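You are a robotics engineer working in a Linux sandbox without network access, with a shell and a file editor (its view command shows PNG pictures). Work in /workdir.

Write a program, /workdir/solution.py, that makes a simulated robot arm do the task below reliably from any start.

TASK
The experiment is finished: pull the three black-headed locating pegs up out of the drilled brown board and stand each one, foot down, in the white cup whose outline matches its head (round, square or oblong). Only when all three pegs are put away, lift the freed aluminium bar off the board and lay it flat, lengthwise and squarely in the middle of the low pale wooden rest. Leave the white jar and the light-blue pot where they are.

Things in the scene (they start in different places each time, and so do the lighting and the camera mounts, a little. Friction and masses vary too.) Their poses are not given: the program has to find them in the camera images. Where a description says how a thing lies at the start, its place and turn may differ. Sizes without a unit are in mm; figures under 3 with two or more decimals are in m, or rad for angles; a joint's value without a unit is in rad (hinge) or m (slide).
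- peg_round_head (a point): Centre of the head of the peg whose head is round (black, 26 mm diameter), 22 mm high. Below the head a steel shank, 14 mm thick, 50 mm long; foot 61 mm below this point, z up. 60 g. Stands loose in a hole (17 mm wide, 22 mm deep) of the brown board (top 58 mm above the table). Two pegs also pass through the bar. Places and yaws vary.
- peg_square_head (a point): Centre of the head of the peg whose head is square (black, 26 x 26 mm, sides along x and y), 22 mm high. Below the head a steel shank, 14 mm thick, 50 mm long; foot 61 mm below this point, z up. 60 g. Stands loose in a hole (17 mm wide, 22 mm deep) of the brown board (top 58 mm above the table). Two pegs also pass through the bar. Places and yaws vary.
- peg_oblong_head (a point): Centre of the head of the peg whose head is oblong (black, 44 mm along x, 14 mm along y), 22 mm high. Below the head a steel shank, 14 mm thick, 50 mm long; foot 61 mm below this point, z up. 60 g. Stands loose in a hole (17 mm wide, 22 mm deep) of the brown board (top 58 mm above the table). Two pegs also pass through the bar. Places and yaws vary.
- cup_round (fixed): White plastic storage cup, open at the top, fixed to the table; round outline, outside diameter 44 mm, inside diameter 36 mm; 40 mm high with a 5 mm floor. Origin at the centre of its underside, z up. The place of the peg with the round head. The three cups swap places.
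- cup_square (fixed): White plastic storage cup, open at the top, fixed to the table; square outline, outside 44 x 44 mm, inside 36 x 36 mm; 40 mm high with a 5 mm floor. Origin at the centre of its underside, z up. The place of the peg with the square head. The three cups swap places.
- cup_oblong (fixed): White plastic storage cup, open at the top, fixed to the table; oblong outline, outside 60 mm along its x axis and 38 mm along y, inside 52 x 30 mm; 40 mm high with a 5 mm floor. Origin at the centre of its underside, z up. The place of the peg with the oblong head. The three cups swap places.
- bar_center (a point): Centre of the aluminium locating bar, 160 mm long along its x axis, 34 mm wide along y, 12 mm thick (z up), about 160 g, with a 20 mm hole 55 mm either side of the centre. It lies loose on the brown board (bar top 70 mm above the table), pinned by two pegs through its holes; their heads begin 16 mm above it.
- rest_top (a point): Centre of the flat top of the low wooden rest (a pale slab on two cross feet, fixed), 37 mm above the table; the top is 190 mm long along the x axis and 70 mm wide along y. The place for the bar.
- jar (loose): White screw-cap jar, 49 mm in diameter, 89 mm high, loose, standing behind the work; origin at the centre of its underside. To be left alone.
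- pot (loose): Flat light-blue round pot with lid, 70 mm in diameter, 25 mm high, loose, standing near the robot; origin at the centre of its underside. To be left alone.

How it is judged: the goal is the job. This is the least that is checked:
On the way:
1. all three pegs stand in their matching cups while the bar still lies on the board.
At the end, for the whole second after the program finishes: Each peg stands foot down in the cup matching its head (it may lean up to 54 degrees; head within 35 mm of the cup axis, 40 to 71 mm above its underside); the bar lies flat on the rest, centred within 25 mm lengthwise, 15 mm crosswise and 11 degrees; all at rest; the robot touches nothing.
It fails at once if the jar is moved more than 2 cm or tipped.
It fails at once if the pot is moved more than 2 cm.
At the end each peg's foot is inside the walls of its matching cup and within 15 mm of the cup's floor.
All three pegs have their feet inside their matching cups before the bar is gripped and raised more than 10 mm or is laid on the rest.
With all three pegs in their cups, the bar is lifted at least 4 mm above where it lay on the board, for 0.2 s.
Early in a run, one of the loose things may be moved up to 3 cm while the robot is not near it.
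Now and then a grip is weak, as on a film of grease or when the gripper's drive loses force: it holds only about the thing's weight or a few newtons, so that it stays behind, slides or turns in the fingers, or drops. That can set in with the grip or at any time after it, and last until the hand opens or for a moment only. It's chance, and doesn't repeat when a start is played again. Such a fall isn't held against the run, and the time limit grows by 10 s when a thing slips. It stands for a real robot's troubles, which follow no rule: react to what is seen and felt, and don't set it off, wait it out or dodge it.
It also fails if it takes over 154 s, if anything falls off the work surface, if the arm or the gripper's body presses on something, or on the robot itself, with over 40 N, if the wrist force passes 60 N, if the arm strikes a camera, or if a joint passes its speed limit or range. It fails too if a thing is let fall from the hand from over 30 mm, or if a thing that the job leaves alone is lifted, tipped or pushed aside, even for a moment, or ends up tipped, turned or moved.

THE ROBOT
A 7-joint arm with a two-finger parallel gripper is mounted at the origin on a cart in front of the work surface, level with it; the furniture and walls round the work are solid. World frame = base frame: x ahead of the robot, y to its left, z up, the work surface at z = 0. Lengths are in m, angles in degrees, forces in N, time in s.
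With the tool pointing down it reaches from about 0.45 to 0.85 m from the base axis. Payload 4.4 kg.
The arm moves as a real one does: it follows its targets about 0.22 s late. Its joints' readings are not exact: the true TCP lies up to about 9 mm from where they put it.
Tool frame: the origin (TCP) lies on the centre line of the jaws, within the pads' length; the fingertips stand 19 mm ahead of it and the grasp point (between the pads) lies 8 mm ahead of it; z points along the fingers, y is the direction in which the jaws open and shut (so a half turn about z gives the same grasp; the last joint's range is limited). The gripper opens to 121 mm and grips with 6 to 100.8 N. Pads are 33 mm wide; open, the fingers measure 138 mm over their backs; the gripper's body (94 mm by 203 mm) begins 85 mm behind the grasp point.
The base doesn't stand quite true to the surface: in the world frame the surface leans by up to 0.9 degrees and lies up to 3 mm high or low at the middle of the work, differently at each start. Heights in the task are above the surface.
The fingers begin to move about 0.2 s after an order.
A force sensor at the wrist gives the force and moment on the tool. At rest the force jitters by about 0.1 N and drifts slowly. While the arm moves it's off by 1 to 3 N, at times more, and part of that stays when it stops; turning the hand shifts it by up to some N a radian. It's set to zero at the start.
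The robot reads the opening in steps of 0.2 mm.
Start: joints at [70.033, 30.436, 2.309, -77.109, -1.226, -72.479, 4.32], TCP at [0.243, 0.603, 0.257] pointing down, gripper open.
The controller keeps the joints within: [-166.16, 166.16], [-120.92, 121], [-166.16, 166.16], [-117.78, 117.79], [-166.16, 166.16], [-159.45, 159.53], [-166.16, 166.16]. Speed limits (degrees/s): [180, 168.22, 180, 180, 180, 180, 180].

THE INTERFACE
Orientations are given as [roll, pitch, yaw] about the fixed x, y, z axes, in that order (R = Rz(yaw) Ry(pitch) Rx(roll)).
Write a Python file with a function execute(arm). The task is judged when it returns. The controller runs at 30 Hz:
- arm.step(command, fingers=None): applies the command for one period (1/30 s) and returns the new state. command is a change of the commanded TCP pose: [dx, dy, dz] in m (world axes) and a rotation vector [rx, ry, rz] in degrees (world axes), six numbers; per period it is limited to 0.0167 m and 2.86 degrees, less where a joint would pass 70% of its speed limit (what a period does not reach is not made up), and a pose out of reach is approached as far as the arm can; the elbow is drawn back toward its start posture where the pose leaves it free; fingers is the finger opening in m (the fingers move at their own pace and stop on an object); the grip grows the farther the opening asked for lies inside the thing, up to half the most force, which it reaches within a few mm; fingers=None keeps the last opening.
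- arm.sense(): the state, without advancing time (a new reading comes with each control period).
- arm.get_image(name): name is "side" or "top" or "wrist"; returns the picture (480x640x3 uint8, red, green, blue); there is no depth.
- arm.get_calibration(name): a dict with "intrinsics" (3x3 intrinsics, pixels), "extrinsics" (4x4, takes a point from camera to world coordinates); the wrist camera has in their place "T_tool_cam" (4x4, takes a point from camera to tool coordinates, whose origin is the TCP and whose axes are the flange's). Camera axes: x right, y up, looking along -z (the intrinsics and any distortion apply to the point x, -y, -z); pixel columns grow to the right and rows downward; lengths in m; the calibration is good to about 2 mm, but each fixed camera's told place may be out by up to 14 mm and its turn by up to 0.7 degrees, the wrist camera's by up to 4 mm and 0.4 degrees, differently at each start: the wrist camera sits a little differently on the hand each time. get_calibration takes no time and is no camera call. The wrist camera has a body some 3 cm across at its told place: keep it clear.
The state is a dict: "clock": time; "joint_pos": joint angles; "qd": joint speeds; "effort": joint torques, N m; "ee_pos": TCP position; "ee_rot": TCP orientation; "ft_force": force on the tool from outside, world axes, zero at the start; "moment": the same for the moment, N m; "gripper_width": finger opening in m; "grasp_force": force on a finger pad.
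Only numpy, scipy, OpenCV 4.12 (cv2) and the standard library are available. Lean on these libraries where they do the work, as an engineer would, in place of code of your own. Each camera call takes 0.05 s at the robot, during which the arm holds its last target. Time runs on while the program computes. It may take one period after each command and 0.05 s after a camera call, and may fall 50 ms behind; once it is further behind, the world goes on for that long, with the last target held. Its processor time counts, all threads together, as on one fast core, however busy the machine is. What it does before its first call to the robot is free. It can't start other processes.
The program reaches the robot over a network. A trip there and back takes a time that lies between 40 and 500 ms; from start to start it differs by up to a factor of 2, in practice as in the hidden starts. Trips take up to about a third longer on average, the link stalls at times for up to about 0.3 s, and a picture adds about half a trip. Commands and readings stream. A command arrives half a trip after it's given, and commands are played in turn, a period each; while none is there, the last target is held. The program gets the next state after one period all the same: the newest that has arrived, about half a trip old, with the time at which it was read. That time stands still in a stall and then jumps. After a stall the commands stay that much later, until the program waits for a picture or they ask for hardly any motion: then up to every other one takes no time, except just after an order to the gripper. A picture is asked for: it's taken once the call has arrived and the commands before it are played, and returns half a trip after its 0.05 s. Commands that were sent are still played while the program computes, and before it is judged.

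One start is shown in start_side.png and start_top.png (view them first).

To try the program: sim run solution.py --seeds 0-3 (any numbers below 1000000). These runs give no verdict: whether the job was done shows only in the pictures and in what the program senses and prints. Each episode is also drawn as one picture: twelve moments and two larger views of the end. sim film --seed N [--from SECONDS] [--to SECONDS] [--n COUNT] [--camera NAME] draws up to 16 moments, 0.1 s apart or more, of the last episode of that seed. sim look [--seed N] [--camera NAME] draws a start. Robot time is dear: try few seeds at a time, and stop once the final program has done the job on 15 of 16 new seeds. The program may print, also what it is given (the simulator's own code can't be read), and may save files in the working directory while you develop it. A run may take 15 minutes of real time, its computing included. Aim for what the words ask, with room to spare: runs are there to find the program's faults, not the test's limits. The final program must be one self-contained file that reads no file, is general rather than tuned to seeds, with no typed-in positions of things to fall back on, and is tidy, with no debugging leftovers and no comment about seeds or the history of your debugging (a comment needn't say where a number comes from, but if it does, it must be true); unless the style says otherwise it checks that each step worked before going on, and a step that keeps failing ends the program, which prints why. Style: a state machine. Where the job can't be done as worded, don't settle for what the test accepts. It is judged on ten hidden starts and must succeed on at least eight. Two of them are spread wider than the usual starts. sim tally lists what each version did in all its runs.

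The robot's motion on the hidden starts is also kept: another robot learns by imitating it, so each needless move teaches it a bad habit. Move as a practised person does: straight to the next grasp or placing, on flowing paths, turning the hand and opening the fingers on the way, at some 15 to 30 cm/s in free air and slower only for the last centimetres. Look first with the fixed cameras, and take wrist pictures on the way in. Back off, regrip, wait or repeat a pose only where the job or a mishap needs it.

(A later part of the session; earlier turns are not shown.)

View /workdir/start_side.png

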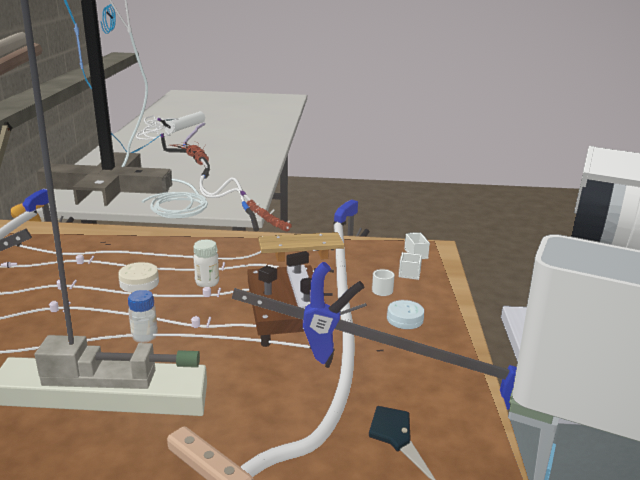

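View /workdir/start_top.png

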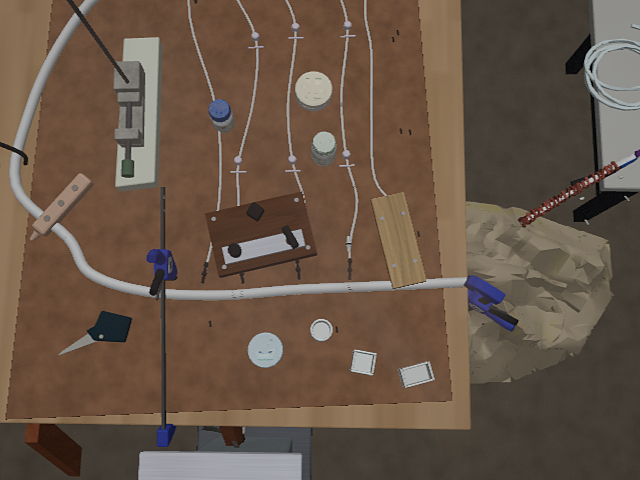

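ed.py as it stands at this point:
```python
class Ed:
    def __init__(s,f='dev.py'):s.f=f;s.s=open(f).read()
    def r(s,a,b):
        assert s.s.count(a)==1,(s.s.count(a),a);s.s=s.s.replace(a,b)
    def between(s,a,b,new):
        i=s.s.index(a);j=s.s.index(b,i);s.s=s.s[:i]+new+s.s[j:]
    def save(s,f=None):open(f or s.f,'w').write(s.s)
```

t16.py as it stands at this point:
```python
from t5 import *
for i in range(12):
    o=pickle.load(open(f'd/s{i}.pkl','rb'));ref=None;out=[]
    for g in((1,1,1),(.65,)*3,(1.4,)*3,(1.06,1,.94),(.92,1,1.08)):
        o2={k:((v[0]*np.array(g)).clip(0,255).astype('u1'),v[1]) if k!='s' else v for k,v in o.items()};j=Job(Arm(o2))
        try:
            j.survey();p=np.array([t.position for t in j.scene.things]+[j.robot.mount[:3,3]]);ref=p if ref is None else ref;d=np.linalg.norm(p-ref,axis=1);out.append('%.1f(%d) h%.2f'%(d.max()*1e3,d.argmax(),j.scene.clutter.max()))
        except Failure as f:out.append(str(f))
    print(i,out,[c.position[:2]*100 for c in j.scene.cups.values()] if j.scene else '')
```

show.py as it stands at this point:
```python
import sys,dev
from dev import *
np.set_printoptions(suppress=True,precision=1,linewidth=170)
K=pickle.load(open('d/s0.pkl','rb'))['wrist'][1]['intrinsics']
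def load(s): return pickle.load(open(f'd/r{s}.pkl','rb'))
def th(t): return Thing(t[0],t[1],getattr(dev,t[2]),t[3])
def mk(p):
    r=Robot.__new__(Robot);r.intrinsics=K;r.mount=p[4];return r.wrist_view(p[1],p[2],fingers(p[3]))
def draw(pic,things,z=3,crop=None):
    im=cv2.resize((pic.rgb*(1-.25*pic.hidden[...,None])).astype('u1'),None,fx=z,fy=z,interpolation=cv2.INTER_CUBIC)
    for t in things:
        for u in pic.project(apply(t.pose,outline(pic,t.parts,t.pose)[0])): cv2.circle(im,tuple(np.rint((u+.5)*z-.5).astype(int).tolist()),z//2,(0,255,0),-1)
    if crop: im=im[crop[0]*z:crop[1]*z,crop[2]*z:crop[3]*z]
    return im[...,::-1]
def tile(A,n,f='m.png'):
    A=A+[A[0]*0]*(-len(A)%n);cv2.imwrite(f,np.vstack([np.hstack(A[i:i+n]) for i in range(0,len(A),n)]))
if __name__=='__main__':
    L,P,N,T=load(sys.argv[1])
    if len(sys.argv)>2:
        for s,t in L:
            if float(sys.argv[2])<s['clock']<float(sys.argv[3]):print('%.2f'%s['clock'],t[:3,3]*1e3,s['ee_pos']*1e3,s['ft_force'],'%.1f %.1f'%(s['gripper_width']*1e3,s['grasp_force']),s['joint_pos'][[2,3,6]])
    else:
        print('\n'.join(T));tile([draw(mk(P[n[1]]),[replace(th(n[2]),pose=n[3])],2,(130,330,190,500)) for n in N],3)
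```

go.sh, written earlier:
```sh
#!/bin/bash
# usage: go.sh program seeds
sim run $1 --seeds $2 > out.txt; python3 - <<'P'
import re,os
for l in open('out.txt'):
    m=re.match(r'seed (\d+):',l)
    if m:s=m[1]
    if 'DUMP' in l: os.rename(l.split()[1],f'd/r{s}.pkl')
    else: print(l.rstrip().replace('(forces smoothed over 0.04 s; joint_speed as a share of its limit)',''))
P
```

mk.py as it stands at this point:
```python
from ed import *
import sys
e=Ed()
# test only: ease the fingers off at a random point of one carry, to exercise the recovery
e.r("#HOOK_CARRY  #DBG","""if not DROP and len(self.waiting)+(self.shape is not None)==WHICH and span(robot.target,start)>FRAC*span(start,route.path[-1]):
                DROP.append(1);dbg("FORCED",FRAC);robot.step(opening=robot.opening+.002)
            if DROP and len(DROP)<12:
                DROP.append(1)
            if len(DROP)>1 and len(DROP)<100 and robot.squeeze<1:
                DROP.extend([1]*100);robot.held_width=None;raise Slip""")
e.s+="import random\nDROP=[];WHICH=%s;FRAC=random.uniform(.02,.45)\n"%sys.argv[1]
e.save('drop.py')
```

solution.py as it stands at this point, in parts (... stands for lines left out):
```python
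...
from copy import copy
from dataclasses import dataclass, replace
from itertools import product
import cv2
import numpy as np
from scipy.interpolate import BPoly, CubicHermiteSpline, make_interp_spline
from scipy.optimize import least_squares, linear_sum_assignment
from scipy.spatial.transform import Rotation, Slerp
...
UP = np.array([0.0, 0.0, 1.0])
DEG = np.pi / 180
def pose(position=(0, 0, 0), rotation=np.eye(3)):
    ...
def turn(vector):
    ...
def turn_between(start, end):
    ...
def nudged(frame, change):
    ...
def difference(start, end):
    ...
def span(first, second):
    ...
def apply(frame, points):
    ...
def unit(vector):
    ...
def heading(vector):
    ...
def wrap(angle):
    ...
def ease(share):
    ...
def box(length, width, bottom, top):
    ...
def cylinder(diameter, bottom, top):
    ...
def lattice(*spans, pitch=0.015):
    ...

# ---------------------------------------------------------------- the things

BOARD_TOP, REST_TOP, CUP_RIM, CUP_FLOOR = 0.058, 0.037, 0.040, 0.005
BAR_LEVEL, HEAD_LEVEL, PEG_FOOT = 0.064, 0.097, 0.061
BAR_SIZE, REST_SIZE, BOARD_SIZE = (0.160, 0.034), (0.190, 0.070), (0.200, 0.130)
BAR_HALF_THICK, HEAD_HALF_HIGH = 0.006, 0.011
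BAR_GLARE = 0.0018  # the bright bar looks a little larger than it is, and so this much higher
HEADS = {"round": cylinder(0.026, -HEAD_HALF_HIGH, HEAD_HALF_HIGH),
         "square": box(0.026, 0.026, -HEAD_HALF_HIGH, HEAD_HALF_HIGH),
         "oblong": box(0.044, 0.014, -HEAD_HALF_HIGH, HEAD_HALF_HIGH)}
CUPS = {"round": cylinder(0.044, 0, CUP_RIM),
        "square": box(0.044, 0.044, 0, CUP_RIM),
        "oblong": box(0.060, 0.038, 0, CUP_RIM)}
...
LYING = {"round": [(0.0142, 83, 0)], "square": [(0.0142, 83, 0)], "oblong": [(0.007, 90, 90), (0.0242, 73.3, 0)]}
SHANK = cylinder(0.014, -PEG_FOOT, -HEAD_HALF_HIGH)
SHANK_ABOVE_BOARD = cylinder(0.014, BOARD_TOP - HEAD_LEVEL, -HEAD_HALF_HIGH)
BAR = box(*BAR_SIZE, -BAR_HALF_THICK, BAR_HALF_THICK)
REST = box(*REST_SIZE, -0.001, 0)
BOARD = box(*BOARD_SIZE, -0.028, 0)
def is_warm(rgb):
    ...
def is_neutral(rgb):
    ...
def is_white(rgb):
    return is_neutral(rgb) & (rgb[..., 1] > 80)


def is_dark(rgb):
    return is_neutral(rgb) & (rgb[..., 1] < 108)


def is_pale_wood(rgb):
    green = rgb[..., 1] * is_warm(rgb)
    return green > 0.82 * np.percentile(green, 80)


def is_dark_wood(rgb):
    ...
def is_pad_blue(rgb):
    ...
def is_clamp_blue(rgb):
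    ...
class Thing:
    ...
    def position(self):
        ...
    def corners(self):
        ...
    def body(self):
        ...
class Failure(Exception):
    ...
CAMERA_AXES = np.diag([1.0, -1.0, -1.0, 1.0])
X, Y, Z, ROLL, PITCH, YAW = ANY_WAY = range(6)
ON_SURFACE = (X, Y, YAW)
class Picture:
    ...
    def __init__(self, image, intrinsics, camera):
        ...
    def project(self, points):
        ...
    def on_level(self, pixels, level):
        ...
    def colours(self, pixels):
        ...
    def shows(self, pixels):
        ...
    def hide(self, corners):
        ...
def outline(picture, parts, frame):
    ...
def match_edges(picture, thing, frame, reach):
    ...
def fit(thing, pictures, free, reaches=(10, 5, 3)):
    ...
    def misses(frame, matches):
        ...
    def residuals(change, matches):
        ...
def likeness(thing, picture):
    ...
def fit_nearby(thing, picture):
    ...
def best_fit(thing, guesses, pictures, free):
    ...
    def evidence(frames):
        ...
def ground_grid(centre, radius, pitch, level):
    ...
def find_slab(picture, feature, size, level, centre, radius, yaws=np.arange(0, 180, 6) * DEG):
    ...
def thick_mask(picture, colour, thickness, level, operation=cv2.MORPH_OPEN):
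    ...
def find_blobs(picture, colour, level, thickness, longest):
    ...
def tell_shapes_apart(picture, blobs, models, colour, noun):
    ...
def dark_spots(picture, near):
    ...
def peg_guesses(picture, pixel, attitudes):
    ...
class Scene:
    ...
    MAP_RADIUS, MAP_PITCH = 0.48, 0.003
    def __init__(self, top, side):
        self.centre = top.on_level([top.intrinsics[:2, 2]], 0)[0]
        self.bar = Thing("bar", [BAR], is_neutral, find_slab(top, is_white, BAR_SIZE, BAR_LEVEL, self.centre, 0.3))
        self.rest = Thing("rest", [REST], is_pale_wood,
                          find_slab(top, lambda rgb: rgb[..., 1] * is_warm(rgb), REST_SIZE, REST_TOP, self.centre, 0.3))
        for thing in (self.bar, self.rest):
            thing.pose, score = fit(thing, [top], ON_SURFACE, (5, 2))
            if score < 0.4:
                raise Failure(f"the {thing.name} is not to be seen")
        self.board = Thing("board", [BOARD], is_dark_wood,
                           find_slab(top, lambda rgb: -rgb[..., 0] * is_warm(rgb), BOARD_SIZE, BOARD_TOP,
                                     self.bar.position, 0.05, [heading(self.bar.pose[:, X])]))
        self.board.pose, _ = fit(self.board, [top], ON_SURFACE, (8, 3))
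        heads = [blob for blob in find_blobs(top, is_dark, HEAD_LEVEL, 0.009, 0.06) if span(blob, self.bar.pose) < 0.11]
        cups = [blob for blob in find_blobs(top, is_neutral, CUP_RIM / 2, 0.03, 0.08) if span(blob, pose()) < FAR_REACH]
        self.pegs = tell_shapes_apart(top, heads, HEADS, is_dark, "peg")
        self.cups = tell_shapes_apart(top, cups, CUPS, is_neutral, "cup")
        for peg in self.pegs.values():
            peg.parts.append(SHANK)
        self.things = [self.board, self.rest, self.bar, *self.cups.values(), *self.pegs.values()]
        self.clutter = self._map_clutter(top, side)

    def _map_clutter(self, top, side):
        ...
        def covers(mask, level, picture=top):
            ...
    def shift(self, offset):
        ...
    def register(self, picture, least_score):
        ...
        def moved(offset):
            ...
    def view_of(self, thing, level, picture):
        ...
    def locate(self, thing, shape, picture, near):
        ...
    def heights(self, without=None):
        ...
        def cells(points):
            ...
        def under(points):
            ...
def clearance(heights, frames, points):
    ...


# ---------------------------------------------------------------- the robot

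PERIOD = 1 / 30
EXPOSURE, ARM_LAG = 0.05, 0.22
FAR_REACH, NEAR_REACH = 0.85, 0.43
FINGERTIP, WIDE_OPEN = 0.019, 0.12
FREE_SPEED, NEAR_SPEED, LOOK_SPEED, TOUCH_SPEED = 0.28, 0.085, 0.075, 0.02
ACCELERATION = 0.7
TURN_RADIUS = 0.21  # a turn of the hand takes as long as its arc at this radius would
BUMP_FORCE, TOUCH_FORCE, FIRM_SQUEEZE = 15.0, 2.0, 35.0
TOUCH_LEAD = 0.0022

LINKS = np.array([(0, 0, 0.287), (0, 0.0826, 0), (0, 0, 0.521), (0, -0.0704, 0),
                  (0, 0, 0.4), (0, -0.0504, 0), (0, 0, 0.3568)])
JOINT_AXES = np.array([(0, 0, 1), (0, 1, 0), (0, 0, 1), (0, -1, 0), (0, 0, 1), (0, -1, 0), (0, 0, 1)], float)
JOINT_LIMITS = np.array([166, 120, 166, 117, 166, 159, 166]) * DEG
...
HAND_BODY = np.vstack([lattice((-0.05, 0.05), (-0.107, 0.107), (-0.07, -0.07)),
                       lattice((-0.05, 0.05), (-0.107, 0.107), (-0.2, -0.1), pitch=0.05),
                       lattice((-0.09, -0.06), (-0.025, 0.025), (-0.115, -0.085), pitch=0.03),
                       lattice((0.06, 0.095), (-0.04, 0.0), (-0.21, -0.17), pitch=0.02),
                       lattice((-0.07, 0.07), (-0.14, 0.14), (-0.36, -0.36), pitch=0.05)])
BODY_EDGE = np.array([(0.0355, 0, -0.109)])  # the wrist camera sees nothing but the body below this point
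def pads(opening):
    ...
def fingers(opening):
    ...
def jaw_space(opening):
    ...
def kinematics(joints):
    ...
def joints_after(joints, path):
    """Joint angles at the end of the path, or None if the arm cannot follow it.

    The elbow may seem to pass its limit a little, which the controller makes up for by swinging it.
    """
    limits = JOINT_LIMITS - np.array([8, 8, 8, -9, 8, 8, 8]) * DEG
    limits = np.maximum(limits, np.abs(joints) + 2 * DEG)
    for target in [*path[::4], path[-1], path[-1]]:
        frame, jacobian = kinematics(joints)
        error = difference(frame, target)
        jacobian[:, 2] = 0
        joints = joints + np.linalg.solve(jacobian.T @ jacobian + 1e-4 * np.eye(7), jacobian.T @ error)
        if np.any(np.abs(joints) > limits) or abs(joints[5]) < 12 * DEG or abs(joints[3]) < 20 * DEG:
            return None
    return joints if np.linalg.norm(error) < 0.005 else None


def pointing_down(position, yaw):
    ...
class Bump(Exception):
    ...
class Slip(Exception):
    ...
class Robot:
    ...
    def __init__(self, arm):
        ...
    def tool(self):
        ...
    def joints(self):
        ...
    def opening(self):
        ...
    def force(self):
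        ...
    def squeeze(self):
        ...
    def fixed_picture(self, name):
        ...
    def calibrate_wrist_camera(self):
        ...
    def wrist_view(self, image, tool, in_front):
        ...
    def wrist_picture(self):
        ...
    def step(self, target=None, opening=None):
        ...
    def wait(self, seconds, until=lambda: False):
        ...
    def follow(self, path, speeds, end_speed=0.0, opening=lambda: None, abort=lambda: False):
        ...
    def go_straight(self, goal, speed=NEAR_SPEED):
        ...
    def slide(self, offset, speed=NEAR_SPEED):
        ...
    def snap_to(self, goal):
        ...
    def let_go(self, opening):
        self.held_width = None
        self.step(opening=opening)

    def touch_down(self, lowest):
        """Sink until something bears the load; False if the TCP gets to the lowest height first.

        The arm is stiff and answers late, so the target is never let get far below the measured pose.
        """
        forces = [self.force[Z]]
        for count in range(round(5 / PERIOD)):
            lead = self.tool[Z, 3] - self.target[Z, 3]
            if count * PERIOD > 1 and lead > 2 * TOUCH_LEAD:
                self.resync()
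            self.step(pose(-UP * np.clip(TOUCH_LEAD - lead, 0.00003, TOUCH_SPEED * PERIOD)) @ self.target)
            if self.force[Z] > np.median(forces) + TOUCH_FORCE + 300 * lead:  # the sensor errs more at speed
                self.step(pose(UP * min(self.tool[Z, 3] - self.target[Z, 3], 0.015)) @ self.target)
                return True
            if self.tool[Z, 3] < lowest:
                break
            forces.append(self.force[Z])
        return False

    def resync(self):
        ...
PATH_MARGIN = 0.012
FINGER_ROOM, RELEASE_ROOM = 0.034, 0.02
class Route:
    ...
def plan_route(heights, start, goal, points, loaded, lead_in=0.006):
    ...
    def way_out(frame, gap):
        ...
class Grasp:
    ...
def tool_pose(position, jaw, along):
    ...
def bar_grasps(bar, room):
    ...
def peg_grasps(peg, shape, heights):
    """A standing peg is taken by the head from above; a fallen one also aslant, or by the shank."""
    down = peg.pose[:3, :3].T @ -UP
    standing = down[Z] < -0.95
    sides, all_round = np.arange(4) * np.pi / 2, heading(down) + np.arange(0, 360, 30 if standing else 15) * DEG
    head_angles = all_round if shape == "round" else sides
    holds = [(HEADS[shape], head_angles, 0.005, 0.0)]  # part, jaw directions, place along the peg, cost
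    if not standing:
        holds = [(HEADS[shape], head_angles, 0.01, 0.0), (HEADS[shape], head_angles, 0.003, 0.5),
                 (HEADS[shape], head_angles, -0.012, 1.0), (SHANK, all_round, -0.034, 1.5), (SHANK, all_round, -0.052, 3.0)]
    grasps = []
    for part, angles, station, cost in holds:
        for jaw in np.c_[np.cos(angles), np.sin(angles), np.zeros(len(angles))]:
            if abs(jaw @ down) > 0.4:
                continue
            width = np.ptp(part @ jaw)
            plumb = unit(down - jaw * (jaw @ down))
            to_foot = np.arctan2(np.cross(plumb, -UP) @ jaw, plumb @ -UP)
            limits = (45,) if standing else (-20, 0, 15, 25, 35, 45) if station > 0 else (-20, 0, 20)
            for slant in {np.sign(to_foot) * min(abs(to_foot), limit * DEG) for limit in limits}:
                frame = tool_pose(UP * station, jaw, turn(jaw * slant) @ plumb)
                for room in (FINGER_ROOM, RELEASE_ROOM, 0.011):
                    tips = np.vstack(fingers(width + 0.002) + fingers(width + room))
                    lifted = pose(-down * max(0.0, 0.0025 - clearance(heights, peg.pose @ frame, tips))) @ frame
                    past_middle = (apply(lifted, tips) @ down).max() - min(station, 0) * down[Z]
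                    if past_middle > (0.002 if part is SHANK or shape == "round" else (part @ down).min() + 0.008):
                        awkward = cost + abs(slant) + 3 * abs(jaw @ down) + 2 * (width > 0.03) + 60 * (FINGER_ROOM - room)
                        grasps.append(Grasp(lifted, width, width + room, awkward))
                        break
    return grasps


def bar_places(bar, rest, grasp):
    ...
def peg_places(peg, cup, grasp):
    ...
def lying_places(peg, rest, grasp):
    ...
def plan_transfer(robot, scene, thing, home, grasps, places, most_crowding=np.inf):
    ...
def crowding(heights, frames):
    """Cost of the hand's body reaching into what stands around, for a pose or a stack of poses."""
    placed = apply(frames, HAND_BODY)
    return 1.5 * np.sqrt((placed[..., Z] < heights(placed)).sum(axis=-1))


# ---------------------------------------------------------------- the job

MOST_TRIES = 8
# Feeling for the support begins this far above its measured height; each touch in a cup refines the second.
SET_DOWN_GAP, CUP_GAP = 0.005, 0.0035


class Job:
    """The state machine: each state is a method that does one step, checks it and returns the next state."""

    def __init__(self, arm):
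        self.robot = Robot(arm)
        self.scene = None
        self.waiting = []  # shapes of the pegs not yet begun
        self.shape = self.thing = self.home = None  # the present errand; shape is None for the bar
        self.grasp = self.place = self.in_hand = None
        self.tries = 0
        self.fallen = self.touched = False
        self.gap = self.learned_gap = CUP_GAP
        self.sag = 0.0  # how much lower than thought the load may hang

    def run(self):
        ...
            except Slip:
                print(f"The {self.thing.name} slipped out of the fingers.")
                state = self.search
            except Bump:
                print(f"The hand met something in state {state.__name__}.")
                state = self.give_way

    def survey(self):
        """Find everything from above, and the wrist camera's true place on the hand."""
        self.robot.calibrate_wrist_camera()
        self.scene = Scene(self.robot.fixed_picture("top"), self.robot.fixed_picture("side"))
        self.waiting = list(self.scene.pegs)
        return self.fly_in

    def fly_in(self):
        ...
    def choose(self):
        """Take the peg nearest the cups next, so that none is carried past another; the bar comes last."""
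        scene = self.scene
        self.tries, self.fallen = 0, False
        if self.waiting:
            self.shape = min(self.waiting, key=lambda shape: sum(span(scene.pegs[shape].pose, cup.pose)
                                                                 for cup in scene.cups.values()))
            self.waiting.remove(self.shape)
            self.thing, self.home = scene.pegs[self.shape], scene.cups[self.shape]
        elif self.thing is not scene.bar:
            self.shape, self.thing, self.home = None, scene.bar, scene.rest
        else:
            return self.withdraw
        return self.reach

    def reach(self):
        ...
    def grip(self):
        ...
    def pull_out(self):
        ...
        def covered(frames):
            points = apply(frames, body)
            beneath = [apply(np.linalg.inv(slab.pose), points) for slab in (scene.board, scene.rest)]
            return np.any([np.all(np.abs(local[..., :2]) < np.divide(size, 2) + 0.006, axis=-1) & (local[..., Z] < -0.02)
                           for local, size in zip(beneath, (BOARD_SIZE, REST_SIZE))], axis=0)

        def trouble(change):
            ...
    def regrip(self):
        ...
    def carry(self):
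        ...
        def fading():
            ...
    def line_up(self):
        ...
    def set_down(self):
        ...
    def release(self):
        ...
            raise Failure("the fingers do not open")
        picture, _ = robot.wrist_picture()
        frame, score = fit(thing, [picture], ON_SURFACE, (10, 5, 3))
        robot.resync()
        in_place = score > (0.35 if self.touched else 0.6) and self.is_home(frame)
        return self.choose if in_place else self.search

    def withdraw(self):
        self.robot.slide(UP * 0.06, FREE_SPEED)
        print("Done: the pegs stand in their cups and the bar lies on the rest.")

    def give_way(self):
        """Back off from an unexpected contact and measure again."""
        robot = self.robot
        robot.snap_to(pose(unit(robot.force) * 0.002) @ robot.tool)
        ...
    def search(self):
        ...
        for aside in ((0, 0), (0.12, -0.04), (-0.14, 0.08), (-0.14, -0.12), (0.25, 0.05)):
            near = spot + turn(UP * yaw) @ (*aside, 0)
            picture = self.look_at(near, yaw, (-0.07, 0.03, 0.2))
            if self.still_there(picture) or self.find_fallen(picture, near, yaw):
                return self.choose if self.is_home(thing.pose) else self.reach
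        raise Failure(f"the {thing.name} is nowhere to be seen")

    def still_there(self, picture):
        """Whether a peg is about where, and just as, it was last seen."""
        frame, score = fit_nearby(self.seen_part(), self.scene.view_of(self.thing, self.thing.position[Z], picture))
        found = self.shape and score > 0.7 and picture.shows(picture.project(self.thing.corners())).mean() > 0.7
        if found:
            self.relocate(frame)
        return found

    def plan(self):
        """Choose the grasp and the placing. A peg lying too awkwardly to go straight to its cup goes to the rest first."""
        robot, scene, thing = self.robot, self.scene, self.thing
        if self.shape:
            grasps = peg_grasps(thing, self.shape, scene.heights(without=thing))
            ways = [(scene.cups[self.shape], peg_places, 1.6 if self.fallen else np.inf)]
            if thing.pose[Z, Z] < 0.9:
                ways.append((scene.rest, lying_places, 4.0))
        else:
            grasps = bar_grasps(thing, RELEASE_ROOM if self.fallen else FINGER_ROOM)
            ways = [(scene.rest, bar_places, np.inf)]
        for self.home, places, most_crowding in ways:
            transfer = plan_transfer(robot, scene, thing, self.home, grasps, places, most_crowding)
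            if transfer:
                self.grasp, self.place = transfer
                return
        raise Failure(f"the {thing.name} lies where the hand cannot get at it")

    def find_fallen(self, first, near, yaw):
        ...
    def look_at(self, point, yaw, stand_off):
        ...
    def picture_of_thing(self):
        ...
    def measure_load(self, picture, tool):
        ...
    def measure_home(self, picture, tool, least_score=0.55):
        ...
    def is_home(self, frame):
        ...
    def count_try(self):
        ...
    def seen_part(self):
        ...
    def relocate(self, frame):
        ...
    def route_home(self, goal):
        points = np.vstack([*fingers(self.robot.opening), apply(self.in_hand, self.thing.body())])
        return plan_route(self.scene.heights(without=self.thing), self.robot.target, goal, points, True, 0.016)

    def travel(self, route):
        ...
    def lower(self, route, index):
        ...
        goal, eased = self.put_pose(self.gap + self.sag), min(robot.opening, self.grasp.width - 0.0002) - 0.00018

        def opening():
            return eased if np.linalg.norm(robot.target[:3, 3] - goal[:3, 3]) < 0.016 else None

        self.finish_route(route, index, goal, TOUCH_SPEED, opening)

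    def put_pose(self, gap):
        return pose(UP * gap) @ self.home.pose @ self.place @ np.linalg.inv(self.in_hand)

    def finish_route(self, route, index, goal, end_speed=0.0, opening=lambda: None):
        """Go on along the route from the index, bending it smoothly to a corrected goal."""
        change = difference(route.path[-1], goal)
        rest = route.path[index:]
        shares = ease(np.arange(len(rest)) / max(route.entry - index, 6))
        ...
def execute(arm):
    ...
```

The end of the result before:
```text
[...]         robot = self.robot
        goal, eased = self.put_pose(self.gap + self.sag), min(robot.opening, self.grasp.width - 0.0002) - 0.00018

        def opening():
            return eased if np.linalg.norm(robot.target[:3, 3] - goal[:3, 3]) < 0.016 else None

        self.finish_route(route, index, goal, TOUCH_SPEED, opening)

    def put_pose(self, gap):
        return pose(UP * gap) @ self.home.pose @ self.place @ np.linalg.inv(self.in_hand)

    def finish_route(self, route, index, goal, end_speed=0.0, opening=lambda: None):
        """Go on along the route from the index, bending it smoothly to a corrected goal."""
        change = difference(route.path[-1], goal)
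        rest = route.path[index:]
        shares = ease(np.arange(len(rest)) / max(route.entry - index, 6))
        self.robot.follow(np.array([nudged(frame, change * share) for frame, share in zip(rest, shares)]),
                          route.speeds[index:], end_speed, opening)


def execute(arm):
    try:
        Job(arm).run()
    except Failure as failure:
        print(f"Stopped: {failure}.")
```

```bash
cd /workdir; python3 - <<'E'
from ed import *
e=Ed()
e.r("        self.centre = top.on_level(","        top.rgb *= MAT_GREEN / np.median(top.rgb[..., 1][is_warm(top.rgb)])\n        self.centre = top.on_level(")
e.r("lambda rgb: rgb[..., 1] * is_warm(rgb), REST","paleness, REST")
e.r("lambda rgb: -rgb[..., 0] * is_warm(rgb), BOARD","lambda rgb: -paleness(rgb), BOARD")
e.r("def is_pale_wood",'''def paleness(rgb):
    """How light a wood is; whatever is not wood counts as the mat."""
    return np.where(is_warm(rgb), rgb[..., 1], MAT_GREEN)


def is_pale_wood''')
e.r("BAR_GLARE = ","MAT_GREEN = 82  # the top picture is scaled so that the brown mat has this much green\nBAR_GLARE = ")
e.r("FINGERTIP, WIDE_OPEN = 0.019, 0.12","FINGERTIP = 0.019")
e.r("count * PERIOD > 1 and","count * PERIOD > 1.6 and")
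e.r("so the target is never let get far below","so the target is kept close below")
e.r('''        points = np.vstack([*fingers(self.robot.opening), apply(self.in_hand, self.thing.body())])
''','''        """A route for the loaded hand. The bar's swinging ends get extra room, as loose things may have moved."""
        body = self.thing.body() * (1 if self.shape or self.fallen else (1.3, 1, 1))
        points = np.vstack([*fingers(self.robot.opening), apply(self.in_hand, body)])
''')
e.r("-0.012, 1.0), (SHANK, all_round, -0.034","-0.012, 1.0),\n                 (SHANK, all_round, -0.034")
e.r("""                        awkward = cost + abs(slant) + 3 * abs(jaw @ down) + 2 * (width > 0.03) + 60 * (FINGER_ROOM - room)
                        grasps.append(Grasp(lifted, width, width + room, awkward))""","""                        awkward = cost + abs(slant) + 3 * abs(jaw @ down) + 2 * (width > 0.03)
                        grasps.append(Grasp(lifted, width, width + room, awkward + 60 * (FINGER_ROOM - room)))""")
e.r("""            return np.any([np.all(np.abs(local[..., :2]) < np.divide(size, 2) + 0.006, axis=-1) & (local[..., Z] < -0.02)
""","""            return np.any([(2 * np.abs(local[..., :2]) - 0.012 < size).all(axis=-1) & (local[..., Z] < -0.02)
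""")
e.r("Choose the grasp and the placing. A peg lying too awkwardly to go straight to its cup goes to the rest first.","Choose the grasp and the placing. A peg that lies too awkwardly is first laid on the rest.")
e.r("""for self.home, places, most_crowding in ways:
            transfer = plan_transfer(robot, scene, thing, self.home,""","""for home, places, most_crowding in ways:
            transfer = plan_transfer(robot, scene, thing, home,""")
e.r("self.grasp, self.place = transfer","self.home, (self.grasp, self.place) = home, transfer")
e.r("    def still_there(","    # Helpers of the states.\n\n    def still_there(")
e.r("    def survey(","    # The states.\n\n    def survey(")
e.r("    def withdraw(self):\n",'    def withdraw(self):\n        """Lift the open hand clear of the bar."""\n')
e.r("    def put_pose(self, gap):\n",'    def put_pose(self, gap):\n        """The tool pose that holds the thing this far above its place."""\n')
e.r("self.grasp = self.place = self.in_hand = None","self.grasp = None\n        self.place = self.in_hand = None  # the thing's pose in the frames of its home and of the tool")
e.r('''    """The state machine: each state is a method that does one step, checks it and returns the next state."""''','''    """The state machine: each state is a method that does one step, checks it and returns the next state.

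    Usual course: survey, fly_in, then (choose, reach, grip, carry, set_down, release) for each thing, withdraw.
    After a mishap: regrip, search, pull_out, line_up, give_way.
    """''')
e.r("        jacobian[:, 2] = 0\n","        jacobian[:, 2] = 0  # the elbow's swing is held as it is\n")
e.r("so that none is carried past another; the bar","which clears the way for the others; the bar")
e.save()
E
python3 t16.py | cut -c1-100; python3 mk.py "2"; sed -i 's/uniform(.02,.45)/uniform(.05,.12)/' drop.py; ./go.sh drop.py 5,9,10,25;  for i in 5 9 10 25; do echo == $i; python3 show.py $i | grep -v -E "^(pic|sync|== [^gp]|== grip|inhand|close|pads|bar )" | grep -A24 FORCED; done
```

```text
0 ['0.0(0) h0.21', '0.0(2) h0.21', '0.1(2) h0.21', '0.4(2) h0.21', '1.6(2) h0.21'] [array([ 30.5, -3
1 ['0.0(0) h0.21', '0.1(9) h0.21', '0.1(3) h0.21', '0.6(4) h0.21', '0.4(3) h0.21'] [array([ 33.3, -3
2 ['0.0(0) h0.21', '0.1(6) h0.21', '0.0(3) h0.21', '2.3(2) h0.21', '0.4(6) h0.21'] [array([ 33.5, -3
3 ['0.0(0) h0.21', '0.1(7) h0.21', '0.1(9) h0.21', '0.5(3) h0.21', 'the rest is not to be seen'] 
4 ['0.0(0) h0.21', '0.1(7) h0.21', '0.3(4) h0.21', '0.9(9) h0.21', 'the rest is not to be seen'] 
5 ['0.0(0) h0.21', '0.2(4) h0.21', '0.9(5) h0.21', '1.2(5) h0.21', 'the rest is not to be seen'] 
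6 ['0.0(0) h0.21', '0.1(2) h0.21', '0.3(2) h0.21', '0.6(6) h0.21', 'the rest is not to be seen'] 
7 ['0.0(0) h0.21', '0.3(2) h0.21', '0.1(9) h0.21', '0.4(3) h0.21', '0.5(2) h0.21'] [array([ 33.4, -3
8 ['0.0(0) h0.21', '0.2(3) h0.21', '0.5(5) h0.21', '1.1(9) h0.21', 'the rest is not to be seen'] 
9 ['0.0(0) h0.21', '0.9(9) h0.21', '0.2(9) h0.21', '1.4(9) h0.21', '0.7(4) h0.21'] [array([ 32.8, -3
10 ['0.0(0) h0.21', '0.0(2) h0.21', '0.2(3) h0.21', '0.4(9) h0.21', '0.5(3) h0.21'] [array([ 36. , -
11 ['0.0(0) h0.21', '0.1(8) h0.21', '0.0(1) h0.21', '0.4(2) h0.21', '0.2(3) h0.21'] [array([ 33.4, -
seed 5: ran (36.08 s, 2.79 s of it while the program computed)
  peaks : {'wrist_N': 21.08, 'joint_speed': 0.68}
  printed:
    The round peg slipped out of the fingers.
    The round peg has shifted in the fingers.
    Stopped: the wrist camera does not find the round cup.
seed 9: ran (22.18 s, 2.1 s of it while the program computed)
  peaks : {'wrist_N': 12.75, 'joint_speed': 0.43}
  printed:
    The grip on the round peg is fading; putting it back.
    The round peg slipped out of the fingers.
    Stopped: the round peg lies where the hand cannot get at it.
seed 10: ran (43.02 s, 2.2 s of it while the program computed)
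  peaks : {'wrist_N': 35.02, 'joint_speed': 0.69}
  printed:
    The round peg slipped out of the fingers.
    No firm hold on the round peg.
    No firm hold on the round peg.
    No firm hold on the round peg.
    No firm hold on the round peg.
    No firm hold on the round peg.
    No firm hold on the round peg.
    No firm hold on the round peg.
    Stopped: the round peg is still not put away after 8 tries.
seed 25: ran (49.98 s, 3.41 s of it while the program computed)
  peaks : {'wrist_N': 18.77, 'joint_speed': 0.65}
  printed:
    The oblong peg slipped out of the fingers.
    The oblong peg has shifted in the fingers.
    No firm hold on the oblong peg.
    No firm hold on the oblong peg.
    No firm hold on the oblong peg.
    No firm hold on the oblong peg.
    No firm hold on the oblong peg.
    No firm hold on the oblong peg.
    Stopped: the oblong peg is still not put away after 8 tries.
seed 5 drawn, picture: /workdir/pics/film_49_5.png
seed 9 drawn, picture: /workdir/pics/film_49_9.png
seed 10 drawn, picture: /workdir/pics/film_49_10.png
seed 25 drawn, picture: /workdir/pics/film_49_25.png
4 run
== 5
FORCED 0.069
still there 0.
still there 0.
look1 [ 0.596 -0.239  0.012] [-0.927 -0.355  0.122] 0.912 3
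look2 [ 0.596 -0.238  0.012] [-0.926 -0.358  0.122] 0.851
plan round peg 7.481 0.026 -158.876 -151.781 45. 38. 0. 0.
aim [-1.73   2.998  0.    -0.     0.    -1.322] 0.639 [ 0.596 -0.238  0.012]
grip True 23.478 49.217 [ 2.238 -5.032  0.069]
== pull_out 29.092
load 0. 0.505 [  -7.776    0.082   20.401    0.    -637.395   -0.   ]
load 0. 0. [0. 0. 0. 0. 0. 0.]
home [0. 0. 0. 0. 0. 0.] 0. [ 0.309 -0.33  -0.002]
load 0. 0. [0. 0. 0. 0. 0. 0.]
home [0. 0. 0. 0. 0. 0.] 0. [ 0.309 -0.33  -0.002]
load 0. 0. [0. 0. 0. 0. 0. 0.]
home [0. 0. 0. 0. 0. 0.] 0. [ 0.309 -0.33  -0.002]
== 9
FORCED 0.077
still there 0.
still there 0.
look1 [ 0.488 -0.125  0.01 ] [-0.675 -0.727  0.122] 0.955 3
look2 [ 0.488 -0.123  0.01 ] [-0.672 -0.731  0.122] 0.934
== 10
FORCED 0.088
still there 0.
still there 0.201
look1 [ 0.496 -0.124  0.017] [-0.793 -0.597  0.122] 0.916 3
look2 [ 0.495 -0.124  0.017] [-0.79  -0.601  0.122] 0.853
plan round peg 8.681 0.026 28.598 -5.319 28.849 55. 0. 0.
aim [ 1.173  3.735  0.     0.     0.    -0.472] 0.788 [ 0.495 -0.124  0.017]
grip False 20.93 0.158 [-0.212 -0.246  0.146]
regrip [ -0.81    2.488   0.     -0.     -0.    -65.784] 0.764
grip False 20.93 0.085 [-0.226 -0.205 -0.028]
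regrip [ -1.065   2.74    0.      0.     -0.    -92.148] 0.768
grip False 20.93 0.111 [ 0.071 -0.081  0.3  ]
regrip [ -0.506   2.401   0.      0.     -0.    -70.255] 0.772
grip False 20.93 0.094 [ 0.118 -0.383  0.336]
regrip [ -0.614   2.93    0.     -0.     -0.    -67.782] 0.774
grip False 20.93 0.151 [-0.021 -0.251  0.915]
regrip [ -0.579   3.527   0.      0.      0.    -97.903] 0.778
grip False 20.93 0. [-0.261 -0.09  -0.194]
regrip [ -0.524   7.083   0.     -0.      0.    -88.036] 0.724
grip False 20.93 0. [-0.116 -0.333 -0.069]
== 25
FORCED 0.056
still there 0.
still there 0.
look1 [ 0.537 -0.2    0.066] [-0.865 -0.501  0.   ] 0.735 3
look2 [ 0.537 -0.195  0.066] [-0.893 -0.451  0.   ] 0.689
plan oblong peg 3.639 0.014 26.808 23.201 15. 0. 0. 0.
aim [ -4.627  -1.732   0.     -0.     -0.    -16.278] 0.772 [ 0.537 -0.195  0.066]
grip True 12.558 50.746 [ 0.115 -0.054  0.58 ]
== pull_out 24.542
load 0.453 0.824 [   0.028    2.373   14.3      0.    -125.608   -0.   ]
load 0.792 0.848 [0.    0.    0.208 0.    0.    0.   ]
home [-4.577  3.226 -7.215  0.     0.    -5.406] 0.969 [ 0.605 -0.345  0.031]
touch rest False 5. -1.618 [-0.406 -0.015 -0.209] 24.829
left [ -1.771   1.564   0.      0.      0.    -14.144] 0.929
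still there 0.803
plan oblong peg 7.955 0.044 37.358 38.232 46.923 45.004 0. 0.
aim [ 0.88   5.448  0.     0.    -0.    -6.685] 0.576 [ 0.585 -0.352  0.044]
grip False 38.948 0.019 [-0.02   0.173  0.838]
regrip [  4.077  -5.763   0.     -0.      0.    152.677] 0.718
grip False 38.948 0.011 [0.099 0.525 0.202]
regrip [  5.496  -5.107   0.     -0.      0.    165.461] 0.717
grip False 38.948 0.041 [-0.54   0.32   0.323]
regrip [  6.688  -4.897   0.      0.     -0.    186.513] 0.695
grip False 38.948 0.027 [-0.524  0.023  0.07 ]
regrip [  8.04   -3.872   0.     -0.      0.    203.799] 0.684
```

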